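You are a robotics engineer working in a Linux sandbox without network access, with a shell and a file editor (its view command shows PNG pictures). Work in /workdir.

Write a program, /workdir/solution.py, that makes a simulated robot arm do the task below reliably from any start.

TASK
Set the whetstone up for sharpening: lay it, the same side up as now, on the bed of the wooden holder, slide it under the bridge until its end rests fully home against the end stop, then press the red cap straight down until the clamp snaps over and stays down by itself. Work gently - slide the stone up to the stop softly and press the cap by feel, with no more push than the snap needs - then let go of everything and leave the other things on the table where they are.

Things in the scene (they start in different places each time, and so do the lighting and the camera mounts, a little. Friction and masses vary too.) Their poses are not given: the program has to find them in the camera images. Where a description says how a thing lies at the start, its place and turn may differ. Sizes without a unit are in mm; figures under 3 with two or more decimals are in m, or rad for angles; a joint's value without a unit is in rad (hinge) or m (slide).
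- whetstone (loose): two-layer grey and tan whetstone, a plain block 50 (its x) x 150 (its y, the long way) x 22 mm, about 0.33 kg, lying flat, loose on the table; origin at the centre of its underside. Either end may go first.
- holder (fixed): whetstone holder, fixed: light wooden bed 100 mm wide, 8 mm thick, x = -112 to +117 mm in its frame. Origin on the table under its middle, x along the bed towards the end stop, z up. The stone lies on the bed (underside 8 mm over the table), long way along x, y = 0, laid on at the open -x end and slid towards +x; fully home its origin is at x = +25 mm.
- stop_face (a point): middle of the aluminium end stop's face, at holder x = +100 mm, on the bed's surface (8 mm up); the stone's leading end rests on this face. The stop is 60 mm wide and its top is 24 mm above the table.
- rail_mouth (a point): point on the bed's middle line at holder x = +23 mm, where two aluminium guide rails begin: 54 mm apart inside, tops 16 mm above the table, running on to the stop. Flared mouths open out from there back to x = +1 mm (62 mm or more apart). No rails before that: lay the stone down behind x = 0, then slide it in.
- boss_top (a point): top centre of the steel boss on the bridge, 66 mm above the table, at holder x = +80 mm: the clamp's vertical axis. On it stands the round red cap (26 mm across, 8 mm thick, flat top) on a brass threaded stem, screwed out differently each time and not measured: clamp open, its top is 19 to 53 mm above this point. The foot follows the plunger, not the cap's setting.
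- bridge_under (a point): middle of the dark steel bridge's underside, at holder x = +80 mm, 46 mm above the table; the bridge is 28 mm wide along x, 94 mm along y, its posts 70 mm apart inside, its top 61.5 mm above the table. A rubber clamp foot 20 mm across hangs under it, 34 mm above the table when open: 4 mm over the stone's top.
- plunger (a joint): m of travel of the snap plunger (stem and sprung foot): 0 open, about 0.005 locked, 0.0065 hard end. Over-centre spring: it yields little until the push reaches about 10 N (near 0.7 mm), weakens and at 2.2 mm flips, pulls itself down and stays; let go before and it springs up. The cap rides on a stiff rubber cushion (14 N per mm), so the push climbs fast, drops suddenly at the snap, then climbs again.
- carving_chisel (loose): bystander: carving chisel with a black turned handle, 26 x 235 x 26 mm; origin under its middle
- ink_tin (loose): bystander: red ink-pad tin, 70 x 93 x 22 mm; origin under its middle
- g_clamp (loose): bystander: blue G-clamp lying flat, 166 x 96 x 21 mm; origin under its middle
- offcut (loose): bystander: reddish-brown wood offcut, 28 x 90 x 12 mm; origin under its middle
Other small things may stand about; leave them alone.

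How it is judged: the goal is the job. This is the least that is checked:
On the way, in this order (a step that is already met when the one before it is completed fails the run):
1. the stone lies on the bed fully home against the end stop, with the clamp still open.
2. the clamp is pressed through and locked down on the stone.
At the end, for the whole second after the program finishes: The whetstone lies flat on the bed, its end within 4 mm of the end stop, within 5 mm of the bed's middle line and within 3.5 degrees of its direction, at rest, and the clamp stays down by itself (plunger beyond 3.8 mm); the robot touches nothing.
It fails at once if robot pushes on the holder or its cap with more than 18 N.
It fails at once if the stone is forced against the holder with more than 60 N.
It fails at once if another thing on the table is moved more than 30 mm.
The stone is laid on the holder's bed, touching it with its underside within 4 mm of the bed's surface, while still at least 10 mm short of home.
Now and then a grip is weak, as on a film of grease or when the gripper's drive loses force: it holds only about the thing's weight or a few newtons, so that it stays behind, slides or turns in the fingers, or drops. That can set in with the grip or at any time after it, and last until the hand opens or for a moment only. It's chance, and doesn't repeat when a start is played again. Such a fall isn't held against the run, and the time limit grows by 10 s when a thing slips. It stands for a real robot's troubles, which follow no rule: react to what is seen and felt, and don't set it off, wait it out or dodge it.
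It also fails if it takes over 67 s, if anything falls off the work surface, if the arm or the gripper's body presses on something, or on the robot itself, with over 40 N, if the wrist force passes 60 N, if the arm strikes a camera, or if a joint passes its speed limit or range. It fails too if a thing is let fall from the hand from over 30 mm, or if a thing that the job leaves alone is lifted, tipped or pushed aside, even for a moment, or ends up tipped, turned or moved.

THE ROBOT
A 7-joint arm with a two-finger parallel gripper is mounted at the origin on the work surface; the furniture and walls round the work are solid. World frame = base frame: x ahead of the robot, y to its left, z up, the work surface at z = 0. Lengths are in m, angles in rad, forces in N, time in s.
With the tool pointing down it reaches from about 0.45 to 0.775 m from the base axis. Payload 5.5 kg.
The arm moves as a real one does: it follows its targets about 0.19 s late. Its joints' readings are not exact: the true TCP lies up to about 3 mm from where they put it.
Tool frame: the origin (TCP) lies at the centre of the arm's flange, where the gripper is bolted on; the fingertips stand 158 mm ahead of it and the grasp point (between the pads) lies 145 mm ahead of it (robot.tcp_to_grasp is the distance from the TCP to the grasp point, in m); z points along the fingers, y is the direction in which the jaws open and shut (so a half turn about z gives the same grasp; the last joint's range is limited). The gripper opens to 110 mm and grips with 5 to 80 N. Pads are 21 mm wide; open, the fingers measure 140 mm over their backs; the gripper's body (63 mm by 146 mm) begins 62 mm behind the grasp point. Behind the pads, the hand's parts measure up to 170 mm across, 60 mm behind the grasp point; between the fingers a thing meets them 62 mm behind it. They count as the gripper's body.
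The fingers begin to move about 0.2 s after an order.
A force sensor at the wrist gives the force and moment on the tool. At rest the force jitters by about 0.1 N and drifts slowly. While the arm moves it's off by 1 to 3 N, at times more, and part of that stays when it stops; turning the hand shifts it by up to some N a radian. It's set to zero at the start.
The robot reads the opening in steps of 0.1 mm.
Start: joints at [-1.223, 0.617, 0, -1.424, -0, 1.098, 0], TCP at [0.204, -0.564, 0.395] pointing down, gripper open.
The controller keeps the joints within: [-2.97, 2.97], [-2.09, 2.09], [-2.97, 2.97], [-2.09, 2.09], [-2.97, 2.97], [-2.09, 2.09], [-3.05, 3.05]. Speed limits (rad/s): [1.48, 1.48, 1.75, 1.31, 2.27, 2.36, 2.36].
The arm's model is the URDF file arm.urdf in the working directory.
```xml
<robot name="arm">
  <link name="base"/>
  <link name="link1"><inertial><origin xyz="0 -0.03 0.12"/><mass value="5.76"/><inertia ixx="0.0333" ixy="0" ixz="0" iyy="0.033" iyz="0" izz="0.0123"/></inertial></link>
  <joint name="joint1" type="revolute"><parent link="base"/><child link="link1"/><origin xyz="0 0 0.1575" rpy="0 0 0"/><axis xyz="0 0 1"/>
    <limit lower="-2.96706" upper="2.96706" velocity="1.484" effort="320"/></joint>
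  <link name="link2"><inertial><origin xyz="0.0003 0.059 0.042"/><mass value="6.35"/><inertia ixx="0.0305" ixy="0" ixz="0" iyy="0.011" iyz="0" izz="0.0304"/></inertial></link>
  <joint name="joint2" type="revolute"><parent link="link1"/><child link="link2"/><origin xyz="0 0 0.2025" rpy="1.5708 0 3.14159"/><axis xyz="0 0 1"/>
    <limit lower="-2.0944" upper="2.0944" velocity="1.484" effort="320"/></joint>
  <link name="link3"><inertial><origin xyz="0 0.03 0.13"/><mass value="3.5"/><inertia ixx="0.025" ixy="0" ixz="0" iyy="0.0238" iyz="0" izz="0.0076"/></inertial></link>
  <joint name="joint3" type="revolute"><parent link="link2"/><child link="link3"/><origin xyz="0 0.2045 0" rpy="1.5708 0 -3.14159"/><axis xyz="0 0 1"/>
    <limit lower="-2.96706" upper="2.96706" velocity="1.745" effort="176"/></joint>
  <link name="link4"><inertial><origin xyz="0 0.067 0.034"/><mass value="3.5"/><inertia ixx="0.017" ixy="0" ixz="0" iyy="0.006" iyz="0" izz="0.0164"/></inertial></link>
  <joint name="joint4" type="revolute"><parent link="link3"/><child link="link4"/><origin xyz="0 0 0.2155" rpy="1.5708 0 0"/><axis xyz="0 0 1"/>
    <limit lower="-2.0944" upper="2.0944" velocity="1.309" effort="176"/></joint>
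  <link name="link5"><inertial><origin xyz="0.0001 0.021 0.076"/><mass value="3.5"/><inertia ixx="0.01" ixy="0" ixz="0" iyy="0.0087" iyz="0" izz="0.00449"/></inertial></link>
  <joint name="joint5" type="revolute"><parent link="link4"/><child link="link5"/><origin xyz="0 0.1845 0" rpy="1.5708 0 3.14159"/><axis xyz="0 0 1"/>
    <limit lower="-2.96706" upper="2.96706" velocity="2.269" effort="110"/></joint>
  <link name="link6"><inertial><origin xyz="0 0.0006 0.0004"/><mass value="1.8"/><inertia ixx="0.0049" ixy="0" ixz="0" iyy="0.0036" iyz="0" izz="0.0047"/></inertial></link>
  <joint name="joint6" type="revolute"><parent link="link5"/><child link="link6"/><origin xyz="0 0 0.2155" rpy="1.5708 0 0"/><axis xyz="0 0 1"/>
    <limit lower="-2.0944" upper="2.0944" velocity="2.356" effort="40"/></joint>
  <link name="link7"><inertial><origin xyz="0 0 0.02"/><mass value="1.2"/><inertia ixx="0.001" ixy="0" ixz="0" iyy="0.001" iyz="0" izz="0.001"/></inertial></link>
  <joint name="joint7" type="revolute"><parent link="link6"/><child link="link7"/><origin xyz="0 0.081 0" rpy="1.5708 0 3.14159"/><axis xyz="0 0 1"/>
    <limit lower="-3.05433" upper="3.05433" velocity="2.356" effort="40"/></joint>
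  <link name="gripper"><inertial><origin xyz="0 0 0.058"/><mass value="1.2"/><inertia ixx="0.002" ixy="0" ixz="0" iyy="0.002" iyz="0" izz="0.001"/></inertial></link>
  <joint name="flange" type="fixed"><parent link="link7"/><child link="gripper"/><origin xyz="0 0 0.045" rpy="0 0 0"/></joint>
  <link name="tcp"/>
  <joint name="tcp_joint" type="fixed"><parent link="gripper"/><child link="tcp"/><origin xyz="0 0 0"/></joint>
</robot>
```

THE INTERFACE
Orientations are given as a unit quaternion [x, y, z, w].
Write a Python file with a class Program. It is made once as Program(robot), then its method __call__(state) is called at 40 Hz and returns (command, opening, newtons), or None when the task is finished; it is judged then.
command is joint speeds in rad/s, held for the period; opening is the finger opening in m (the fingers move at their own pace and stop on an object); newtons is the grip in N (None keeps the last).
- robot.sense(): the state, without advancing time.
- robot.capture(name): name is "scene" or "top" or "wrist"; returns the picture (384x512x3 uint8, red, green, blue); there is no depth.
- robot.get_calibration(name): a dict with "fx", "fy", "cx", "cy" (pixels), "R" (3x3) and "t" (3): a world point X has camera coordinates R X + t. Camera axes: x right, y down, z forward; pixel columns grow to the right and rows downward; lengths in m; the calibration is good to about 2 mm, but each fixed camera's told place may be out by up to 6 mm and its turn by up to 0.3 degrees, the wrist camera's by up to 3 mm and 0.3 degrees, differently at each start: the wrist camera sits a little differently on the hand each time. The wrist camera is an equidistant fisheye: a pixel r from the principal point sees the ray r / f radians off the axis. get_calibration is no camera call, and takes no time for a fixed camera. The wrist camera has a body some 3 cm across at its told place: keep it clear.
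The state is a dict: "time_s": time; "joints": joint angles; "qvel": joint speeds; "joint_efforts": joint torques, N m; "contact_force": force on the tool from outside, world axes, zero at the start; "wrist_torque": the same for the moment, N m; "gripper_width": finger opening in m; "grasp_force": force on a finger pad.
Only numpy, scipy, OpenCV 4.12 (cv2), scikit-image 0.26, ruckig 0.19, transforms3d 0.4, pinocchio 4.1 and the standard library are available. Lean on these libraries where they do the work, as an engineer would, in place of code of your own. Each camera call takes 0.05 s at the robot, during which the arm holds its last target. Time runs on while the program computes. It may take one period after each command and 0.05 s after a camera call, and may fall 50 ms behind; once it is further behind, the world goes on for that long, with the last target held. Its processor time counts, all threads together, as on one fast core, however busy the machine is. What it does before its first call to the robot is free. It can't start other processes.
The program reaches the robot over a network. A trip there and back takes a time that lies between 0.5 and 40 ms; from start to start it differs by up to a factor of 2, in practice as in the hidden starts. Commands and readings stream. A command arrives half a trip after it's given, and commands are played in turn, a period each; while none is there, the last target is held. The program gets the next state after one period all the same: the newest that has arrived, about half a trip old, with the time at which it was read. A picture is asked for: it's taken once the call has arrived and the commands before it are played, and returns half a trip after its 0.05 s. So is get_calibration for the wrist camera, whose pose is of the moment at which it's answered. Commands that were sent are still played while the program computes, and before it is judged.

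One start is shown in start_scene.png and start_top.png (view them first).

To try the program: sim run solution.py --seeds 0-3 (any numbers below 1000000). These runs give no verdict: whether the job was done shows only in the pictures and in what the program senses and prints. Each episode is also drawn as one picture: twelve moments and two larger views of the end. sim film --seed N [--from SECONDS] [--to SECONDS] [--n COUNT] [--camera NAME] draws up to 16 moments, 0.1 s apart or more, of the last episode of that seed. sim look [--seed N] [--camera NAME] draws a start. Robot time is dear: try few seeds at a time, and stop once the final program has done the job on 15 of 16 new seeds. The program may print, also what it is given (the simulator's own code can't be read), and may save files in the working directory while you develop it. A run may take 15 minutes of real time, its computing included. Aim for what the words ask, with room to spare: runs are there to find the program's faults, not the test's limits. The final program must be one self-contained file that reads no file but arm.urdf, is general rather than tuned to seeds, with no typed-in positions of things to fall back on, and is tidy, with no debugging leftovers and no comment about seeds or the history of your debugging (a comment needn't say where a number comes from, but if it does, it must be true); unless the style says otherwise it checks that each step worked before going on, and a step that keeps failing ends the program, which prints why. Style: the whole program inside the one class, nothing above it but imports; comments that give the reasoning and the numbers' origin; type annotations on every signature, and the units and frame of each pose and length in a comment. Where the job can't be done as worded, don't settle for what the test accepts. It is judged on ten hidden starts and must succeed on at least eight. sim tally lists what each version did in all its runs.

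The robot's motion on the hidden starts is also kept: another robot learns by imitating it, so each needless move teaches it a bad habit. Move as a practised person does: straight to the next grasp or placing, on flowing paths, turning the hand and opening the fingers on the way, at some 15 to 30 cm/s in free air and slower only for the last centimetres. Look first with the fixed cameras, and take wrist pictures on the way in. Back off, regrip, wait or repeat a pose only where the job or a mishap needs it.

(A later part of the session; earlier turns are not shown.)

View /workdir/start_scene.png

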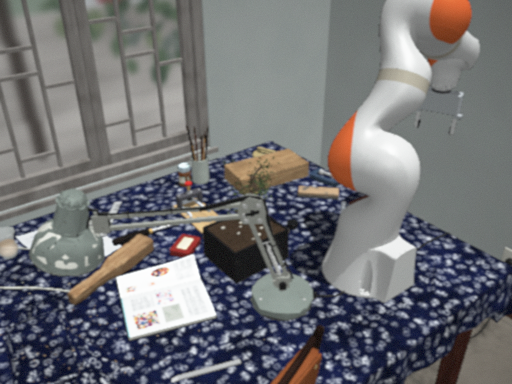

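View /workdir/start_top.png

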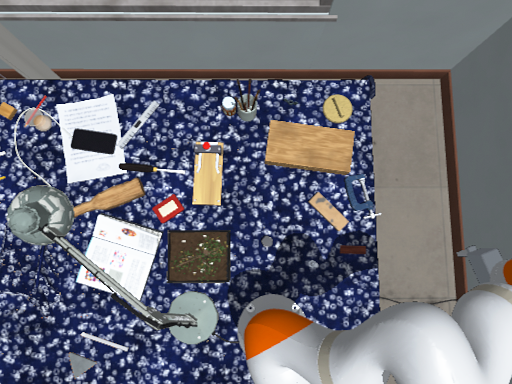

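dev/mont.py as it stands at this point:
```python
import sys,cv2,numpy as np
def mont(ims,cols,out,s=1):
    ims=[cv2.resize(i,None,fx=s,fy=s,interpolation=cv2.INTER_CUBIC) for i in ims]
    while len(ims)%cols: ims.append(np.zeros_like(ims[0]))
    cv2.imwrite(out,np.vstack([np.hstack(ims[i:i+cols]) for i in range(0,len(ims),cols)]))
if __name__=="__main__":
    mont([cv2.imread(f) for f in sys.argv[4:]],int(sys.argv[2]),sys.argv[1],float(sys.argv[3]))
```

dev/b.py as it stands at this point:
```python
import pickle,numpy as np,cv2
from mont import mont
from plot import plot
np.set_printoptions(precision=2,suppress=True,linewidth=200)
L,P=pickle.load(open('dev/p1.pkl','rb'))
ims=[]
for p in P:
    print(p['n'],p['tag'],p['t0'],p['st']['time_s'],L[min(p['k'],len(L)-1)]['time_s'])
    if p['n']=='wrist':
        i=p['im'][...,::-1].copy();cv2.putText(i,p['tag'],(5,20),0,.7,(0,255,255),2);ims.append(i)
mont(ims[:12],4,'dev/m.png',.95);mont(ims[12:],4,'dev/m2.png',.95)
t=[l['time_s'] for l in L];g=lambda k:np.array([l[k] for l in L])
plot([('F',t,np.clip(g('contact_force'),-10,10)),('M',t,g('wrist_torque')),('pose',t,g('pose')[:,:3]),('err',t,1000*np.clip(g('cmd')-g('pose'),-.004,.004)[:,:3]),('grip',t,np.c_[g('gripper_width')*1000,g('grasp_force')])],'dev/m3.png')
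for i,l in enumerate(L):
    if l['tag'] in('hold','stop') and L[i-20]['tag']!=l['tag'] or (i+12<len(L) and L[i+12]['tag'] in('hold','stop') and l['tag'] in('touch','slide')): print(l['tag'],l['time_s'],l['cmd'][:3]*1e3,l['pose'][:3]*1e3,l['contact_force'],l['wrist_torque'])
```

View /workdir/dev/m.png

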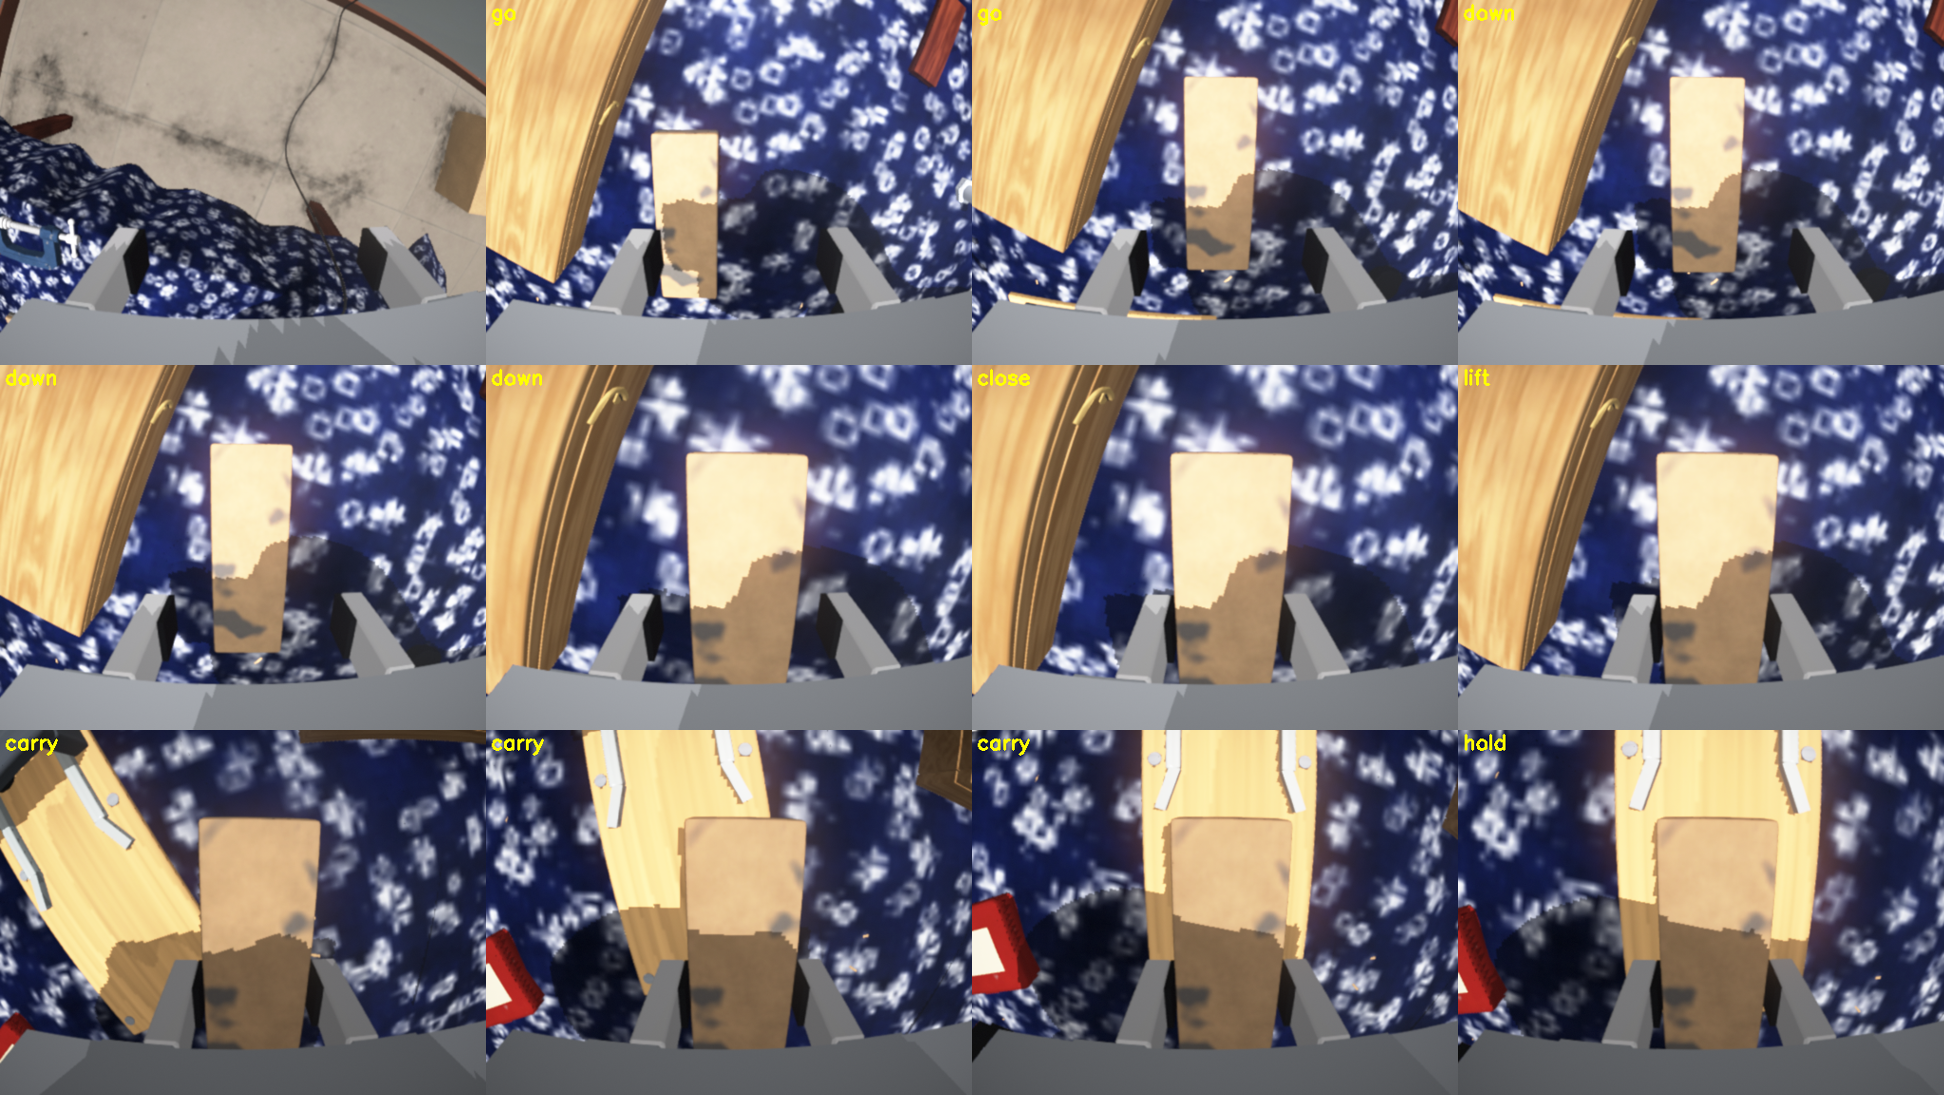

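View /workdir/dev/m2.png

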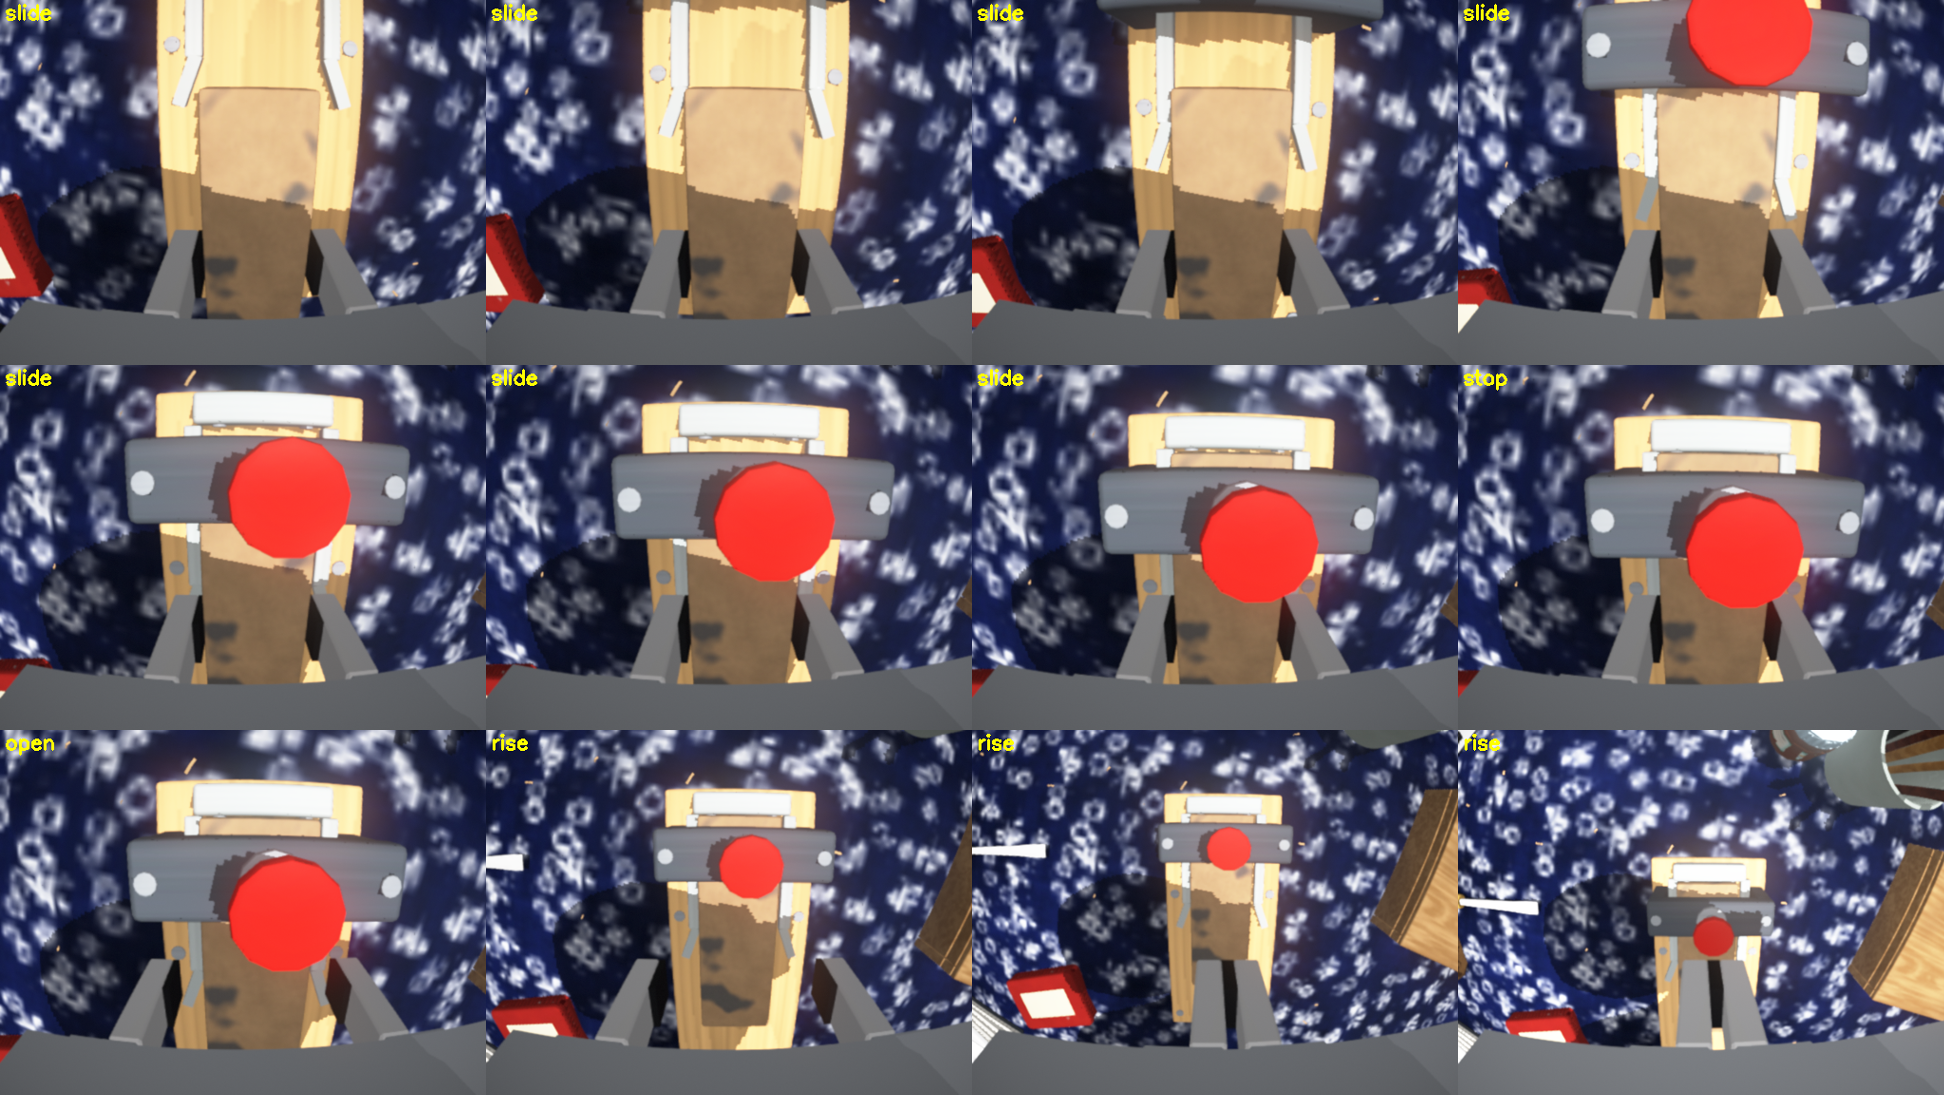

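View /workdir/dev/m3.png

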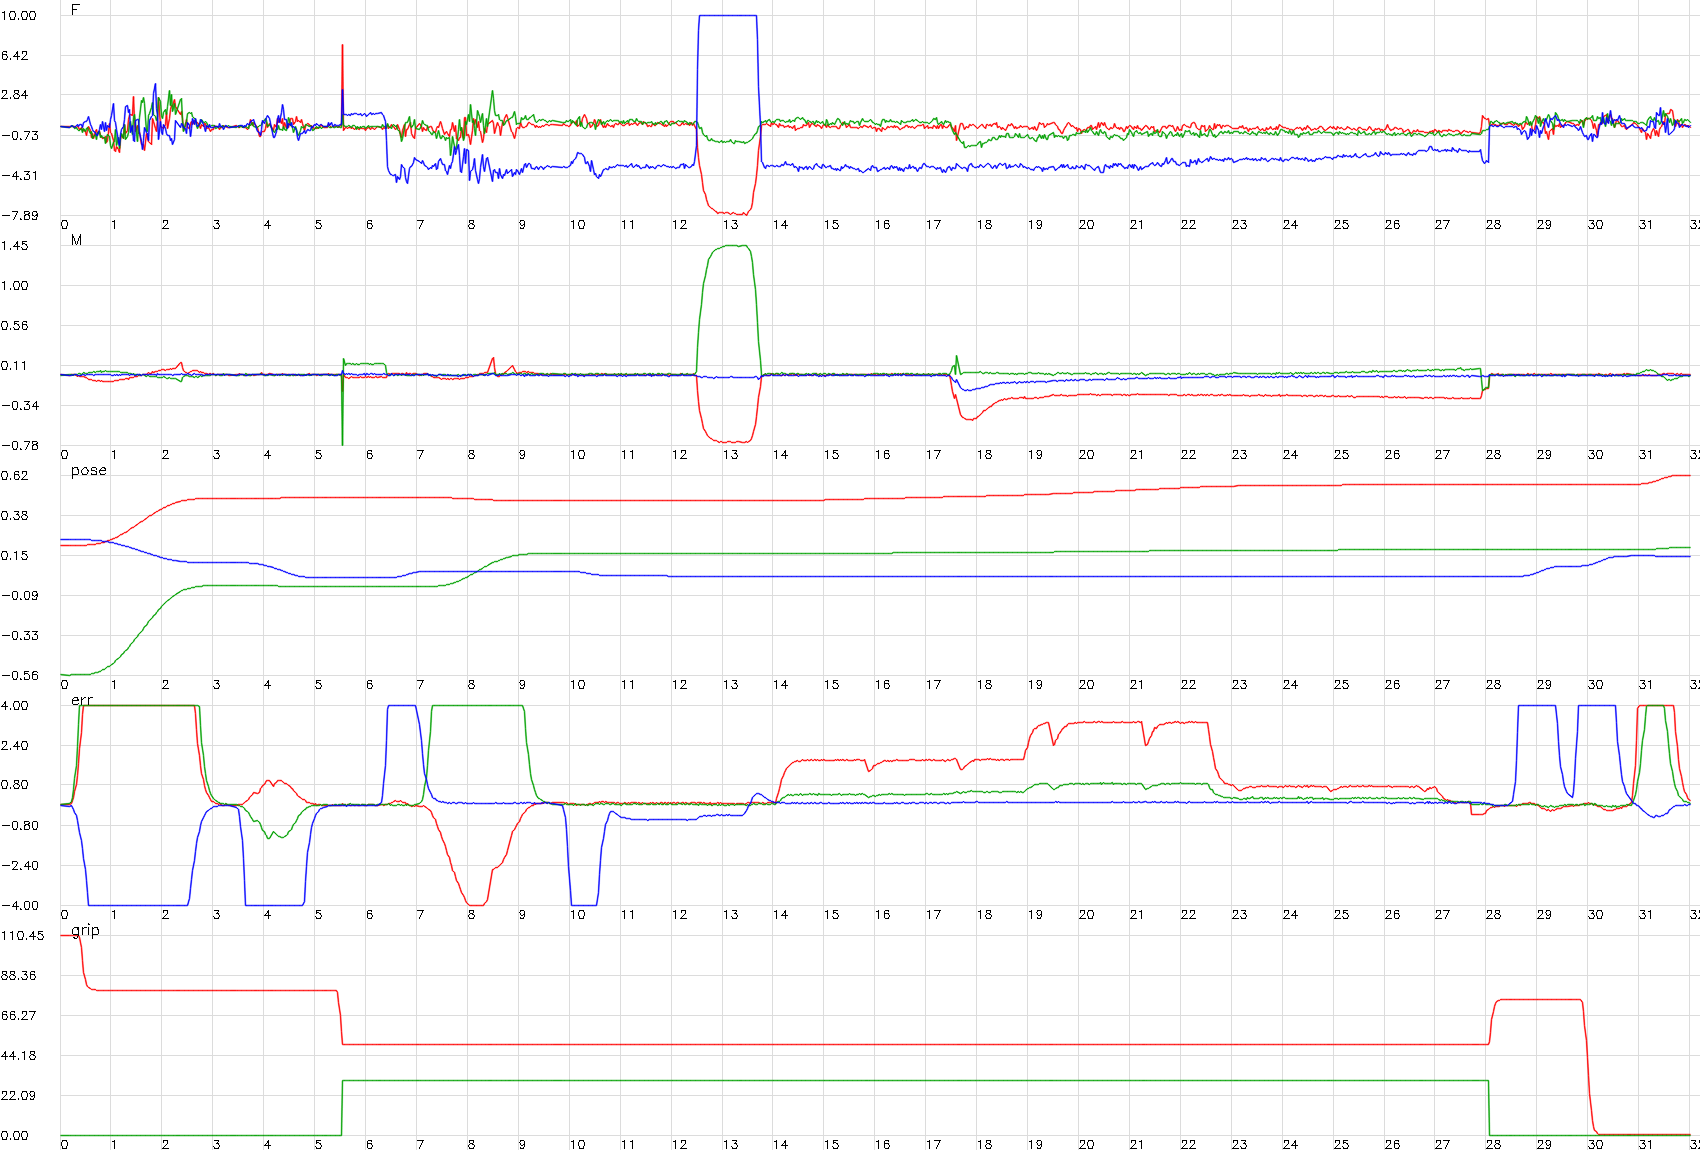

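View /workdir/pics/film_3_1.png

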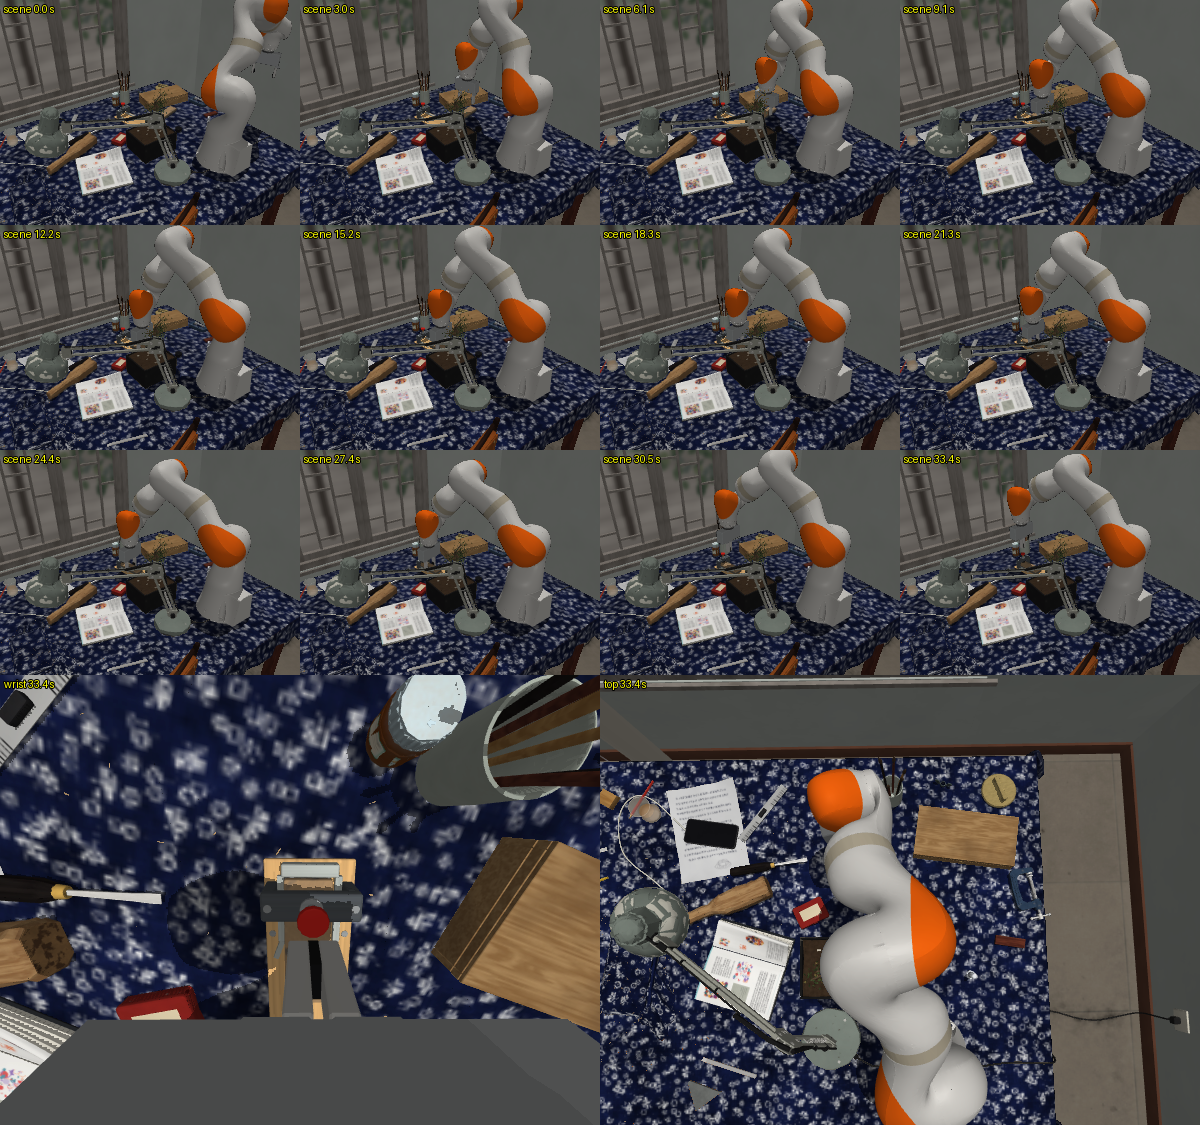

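```bash
cd /workdir; cat > dev/c.py <<'E'
import pickle,numpy as np,cv2,pinocchio as pin
from mont import mont
from scipy.optimize import least_squares
from scipy.signal import lfilter
np.set_printoptions(precision=4,suppress=True,linewidth=200)
L,P=pickle.load(open('dev/p1.pkl','rb'))
t=np.array([l['time_s'] for l in L]);g=lambda k:np.array([l[k] for l in L])
# lag model
tt=np.arange(0,9,.001);qc=g('qc')[:,0]
kt=np.stack([t,t+.0249],1).ravel();kq=np.stack([np.r_[qc[0],qc[:-1]],qc],1).ravel()
u=np.interp(tt,kt,kq)-qc[0]
def sim(p):
    y=np.interp(tt-p[0],tt,u)
    for T in p[1:]: a=np.exp(-.001/T);y=lfilter([1-a],[1,-a],y)
    return np.interp(t[t<9],tt,y)+qc[0]-g('joints')[t<9,0]
r=least_squares(sim,[.03,.12,.03],bounds=(.001,1));print(r.x,abs(r.fun).max())
def rect(im,c,z,o,h,xr,yr,res):
    xs=np.arange(xr[1],xr[0],-res);ys=np.arange(yr[1],yr[0],-res);x,y=np.meshgrid(xs,ys,indexing='ij')
    X=np.stack([o[0]+x*np.cos(h)-y*np.sin(h),o[1]+x*np.sin(h)+y*np.cos(h),x*0+z],-1)@c['R'].T+c['t']
    r=np.hypot(X[...,0],X[...,1]); k=np.arctan2(r,X[...,2])/r
    i=cv2.remap(im[...,::-1].copy(),(X[...,0]*k*c['fx']+c['cx']).astype('f4'),(X[...,1]*k*c['fy']+c['cy']).astype('f4'),2)
    for v in np.arange(-.2,.2,.01):
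        k=int(round((xr[1]-v)/res));cv2.line(i,(0,k),(12,k),(0,255,0));cv2.putText(i,'%d'%round(v*1e3),(12,k+4),0,.4,(0,255,0))
        k=int(round((yr[1]-v)/res));cv2.line(i,(k,0),(k,12),(0,255,0));cv2.putText(i,'%d'%round(v*1e3),(k-10,24),0,.4,(0,255,0))
    return i
W=[p for p in P if p['n']=='wrist']
p=W[11];h=L[p['k']]['cmd'][3];o=L[p['k']]['cmd'][:2]+.078*np.array([np.cos(h),np.sin(h)])
mont([rect(W[k]['im'],W[k]['c'],z,o,h,(-.02,.14),(-.06,.06),.0002) for k,z in((11,.016),(13,.016),(19,.024))],3,'dev/m.png')
f=lambda im:(lambda l:np.clip((l[...,1]-l[...,2]-.75*(l[...,0]-l[...,1]))*300+100,0,255).astype('u1'))(np.log(im+10.))
mont([f(W[k]['im']) for k in(2,6,9,11,19,21)],3,'dev/m2.png',1.2)
S=[p for p in P if p['n']=='scene'][0];T=P[0]
mont([S['im'][110:290,140:320,::-1],T['im'][60:240,150:330,::-1]],2,'dev/m3.png',5)
E
python dev/c.py
```

View /workdir/dev/m.png

View /workdir/dev/m2.png

View /workdir/dev/m3.png

```text
[0.06   0.1139 0.0219] 0.0020889049861332054
```

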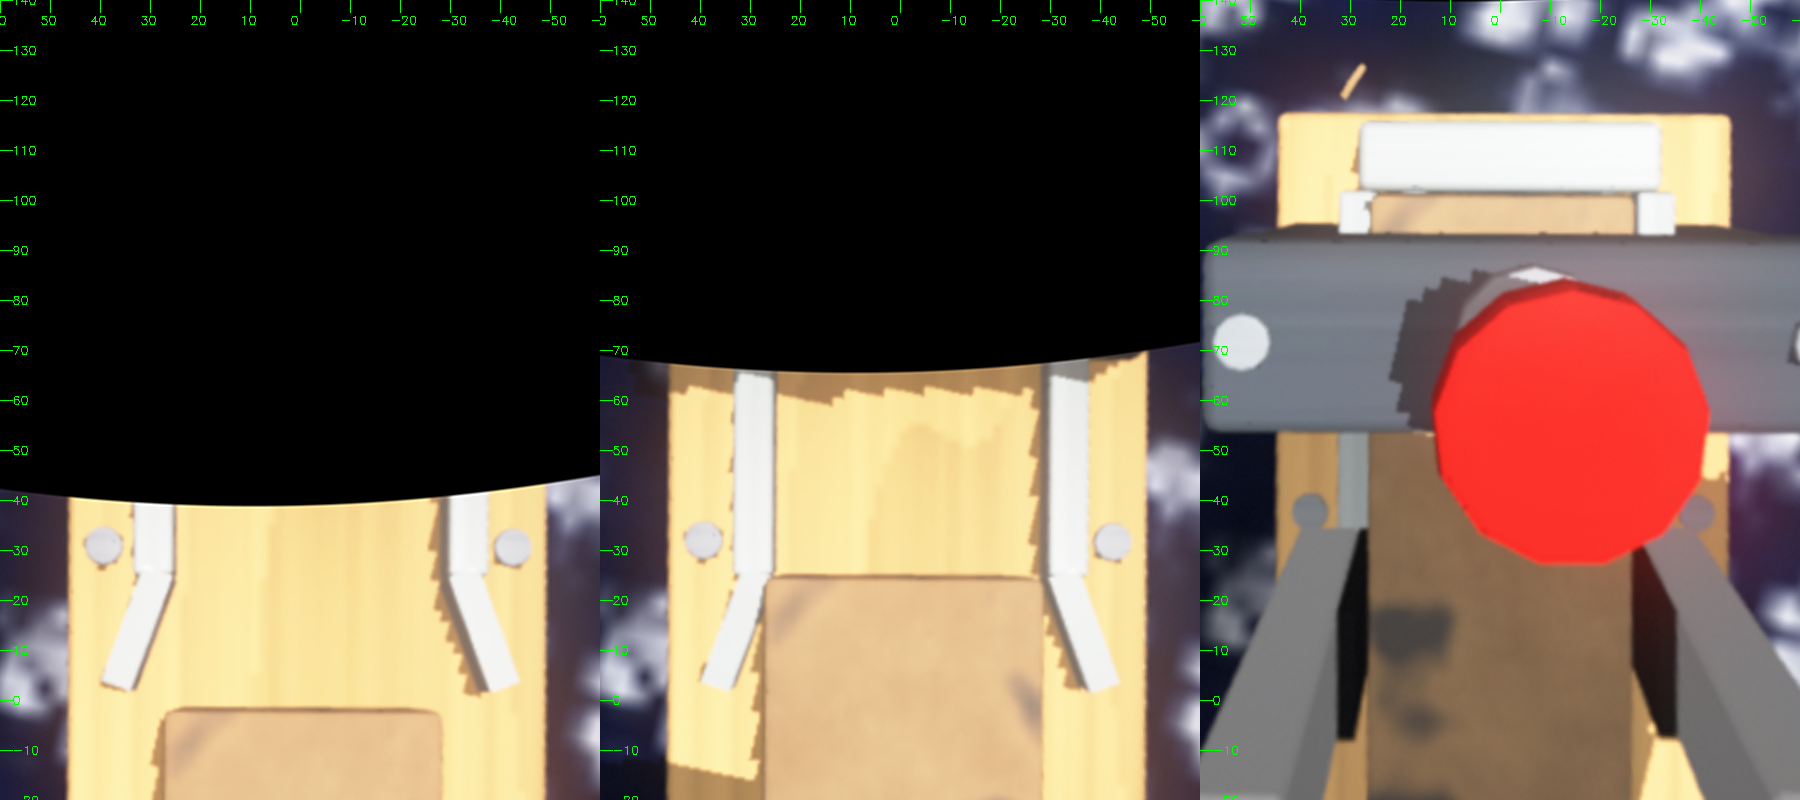

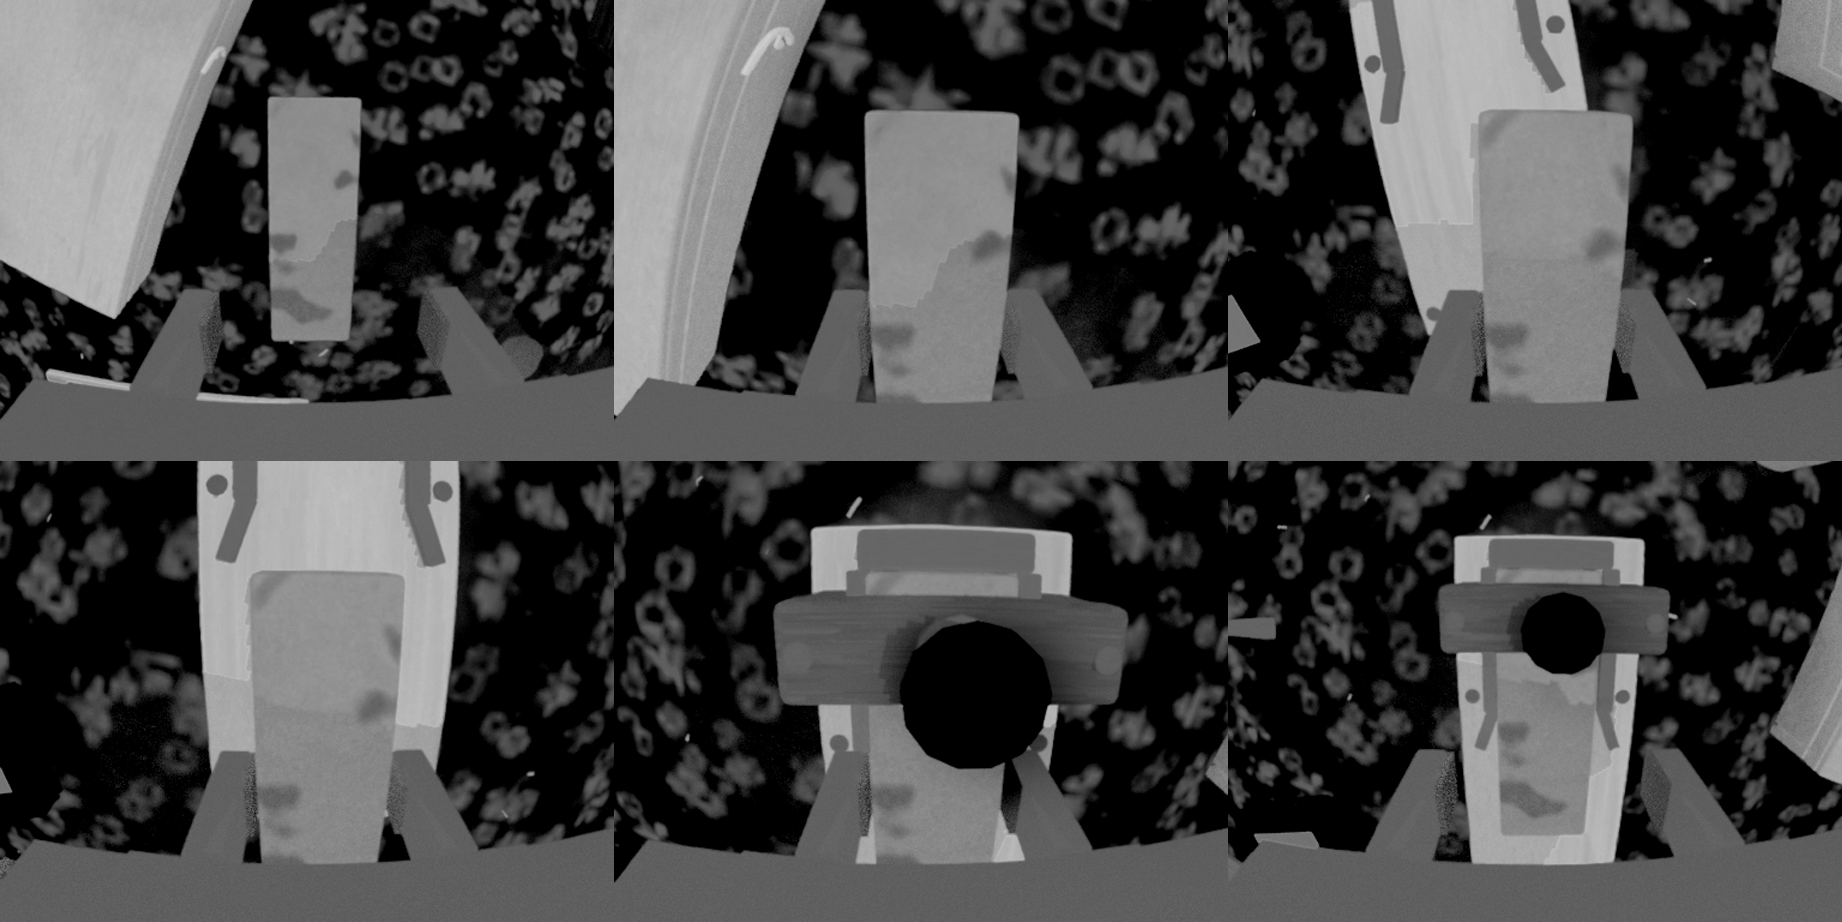

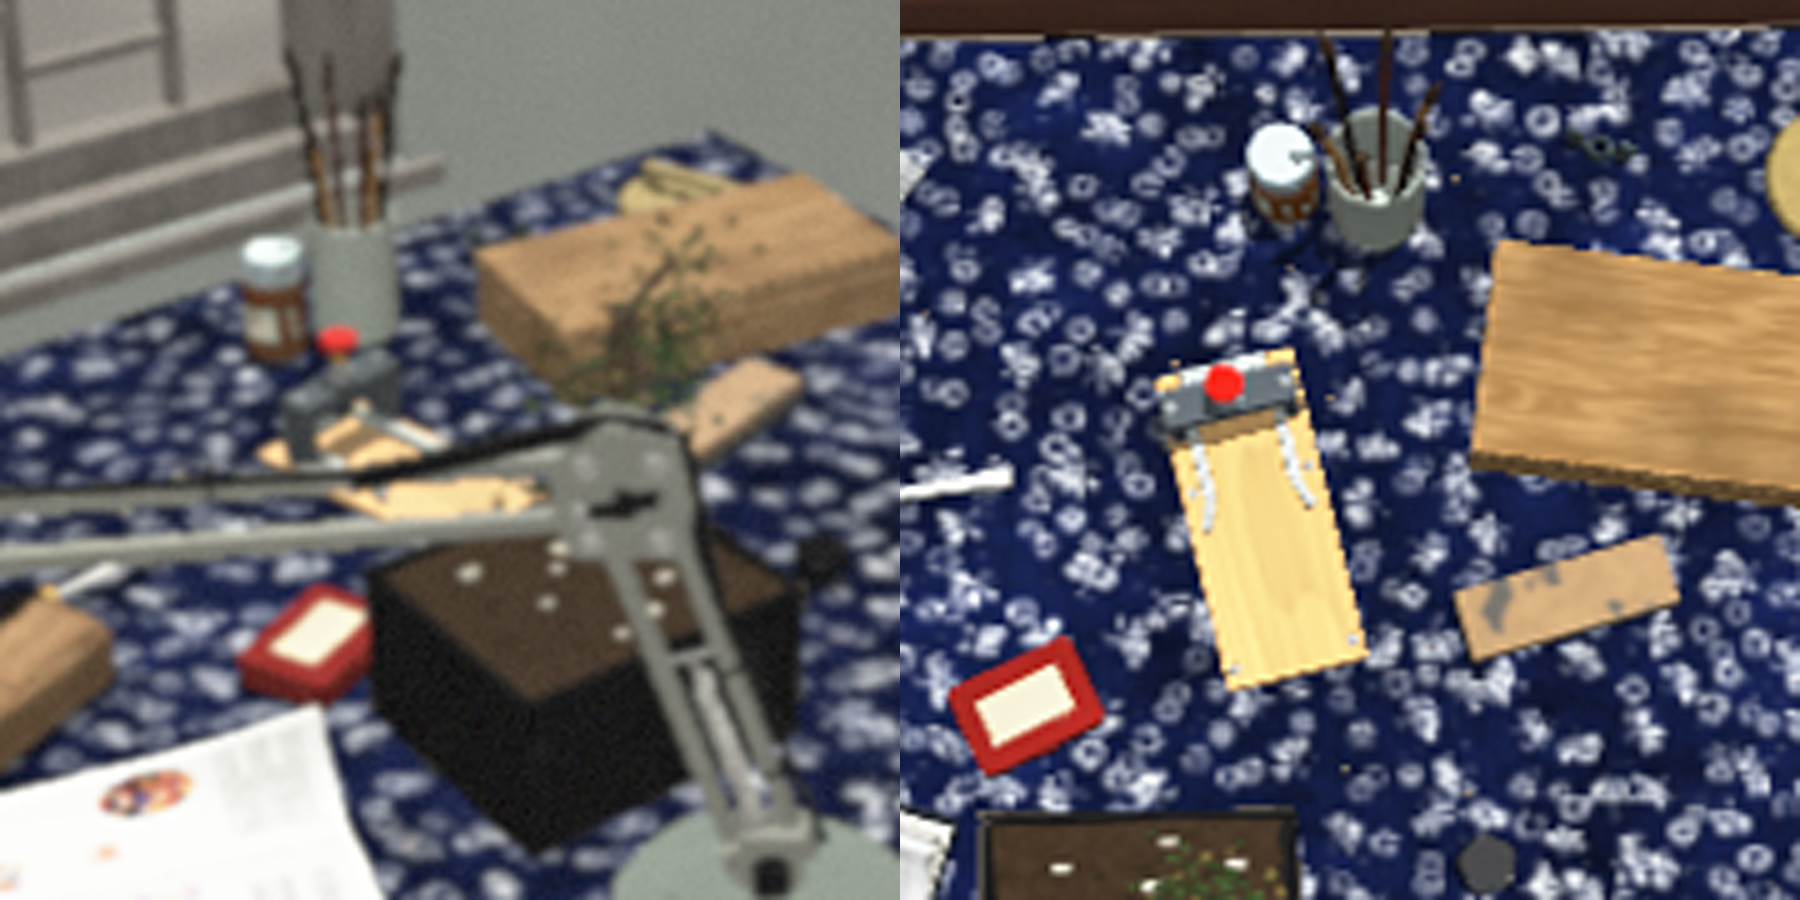

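```bash
cd /workdir; cat > dev/d.py <<'E'
import pickle,numpy as np,cv2
np.set_printoptions(precision=3,suppress=True,linewidth=200)
L,P=pickle.load(open('dev/p1.pkl','rb'))
S=P[1]['c'];T=P[0]['c']
def ray(c,u,v):
    d=c['R'].T@[(u-c['cx'])/c['fx'],(v-c['cy'])/c['fy'],1];return -c['R'].T@c['t'],d/np.linalg.norm(d)
def tri(s,t):
    a,b=ray(S,140+s[0]/5-.4,110+s[1]/5-.4),ray(T,150+(t[0]-900)/5-.4,60+t[1]/5-.4)
    k=np.linalg.lstsq(np.c_[a[1],-b[1]],b[0]-a[0],rcond=None)[0];p,q=a[0]+k[0]*a[1],b[0]+k[1]*b[1];return q,round(np.linalg.norm(p-q),3)
for t in[(1310,125),(1322,35),(1387,30),(1437,85),(1365,155)]:
    for s in[(287,55),(330,55),(398,55),(378,100),(312,145)]:
        r=tri(s,t)
        if r[1]<.015:print(t,s,r)
print('box',tri((477,252),(1500,243)),tri((580,337),(1472,453)))
print('planter',tri((368,572),(978,812)),'plant',tri((700,235),(1180,890)),'bottle',tri((272,250),(1280,152)),'cap',tri((337,337),(1224,383)))
E
python dev/d.py
```

```text
(1310, 125) (330, 55) (array([0.735, 0.129, 0.252]), np.float64(0.006))
(1310, 125) (312, 145) (array([0.766, 0.132, 0.172]), np.float64(0.007))
(1322, 35) (287, 55) (array([0.801, 0.122, 0.226]), np.float64(0.001))
(1387, 30) (330, 55) (array([0.809, 0.082, 0.214]), np.float64(0.003))
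(1387, 30) (312, 145) (array([0.847, 0.082, 0.127]), np.float64(0.004))
(1437, 85) (398, 55) (array([0.771, 0.053, 0.221]), np.float64(0.008))
(1437, 85) (378, 100) (array([0.789, 0.051, 0.176]), np.float64(0.0))
(1365, 155) (378, 100) (array([0.731, 0.097, 0.211]), np.float64(0.009))
box (array([0.722, 0.008, 0.061]), np.float64(0.002)) (array([0.576, 0.03 , 0.061]), np.float64(0.009))
planter (array([0.338, 0.352, 0.118]), np.float64(0.005)) plant (array([0.289, 0.201, 0.317]), np.float64(0.046)) bottle (array([0.781, 0.156, 0.085]), np.float64(0.001)) cap (array([0.619, 0.195, 0.095]), np.float64(0.001))
```

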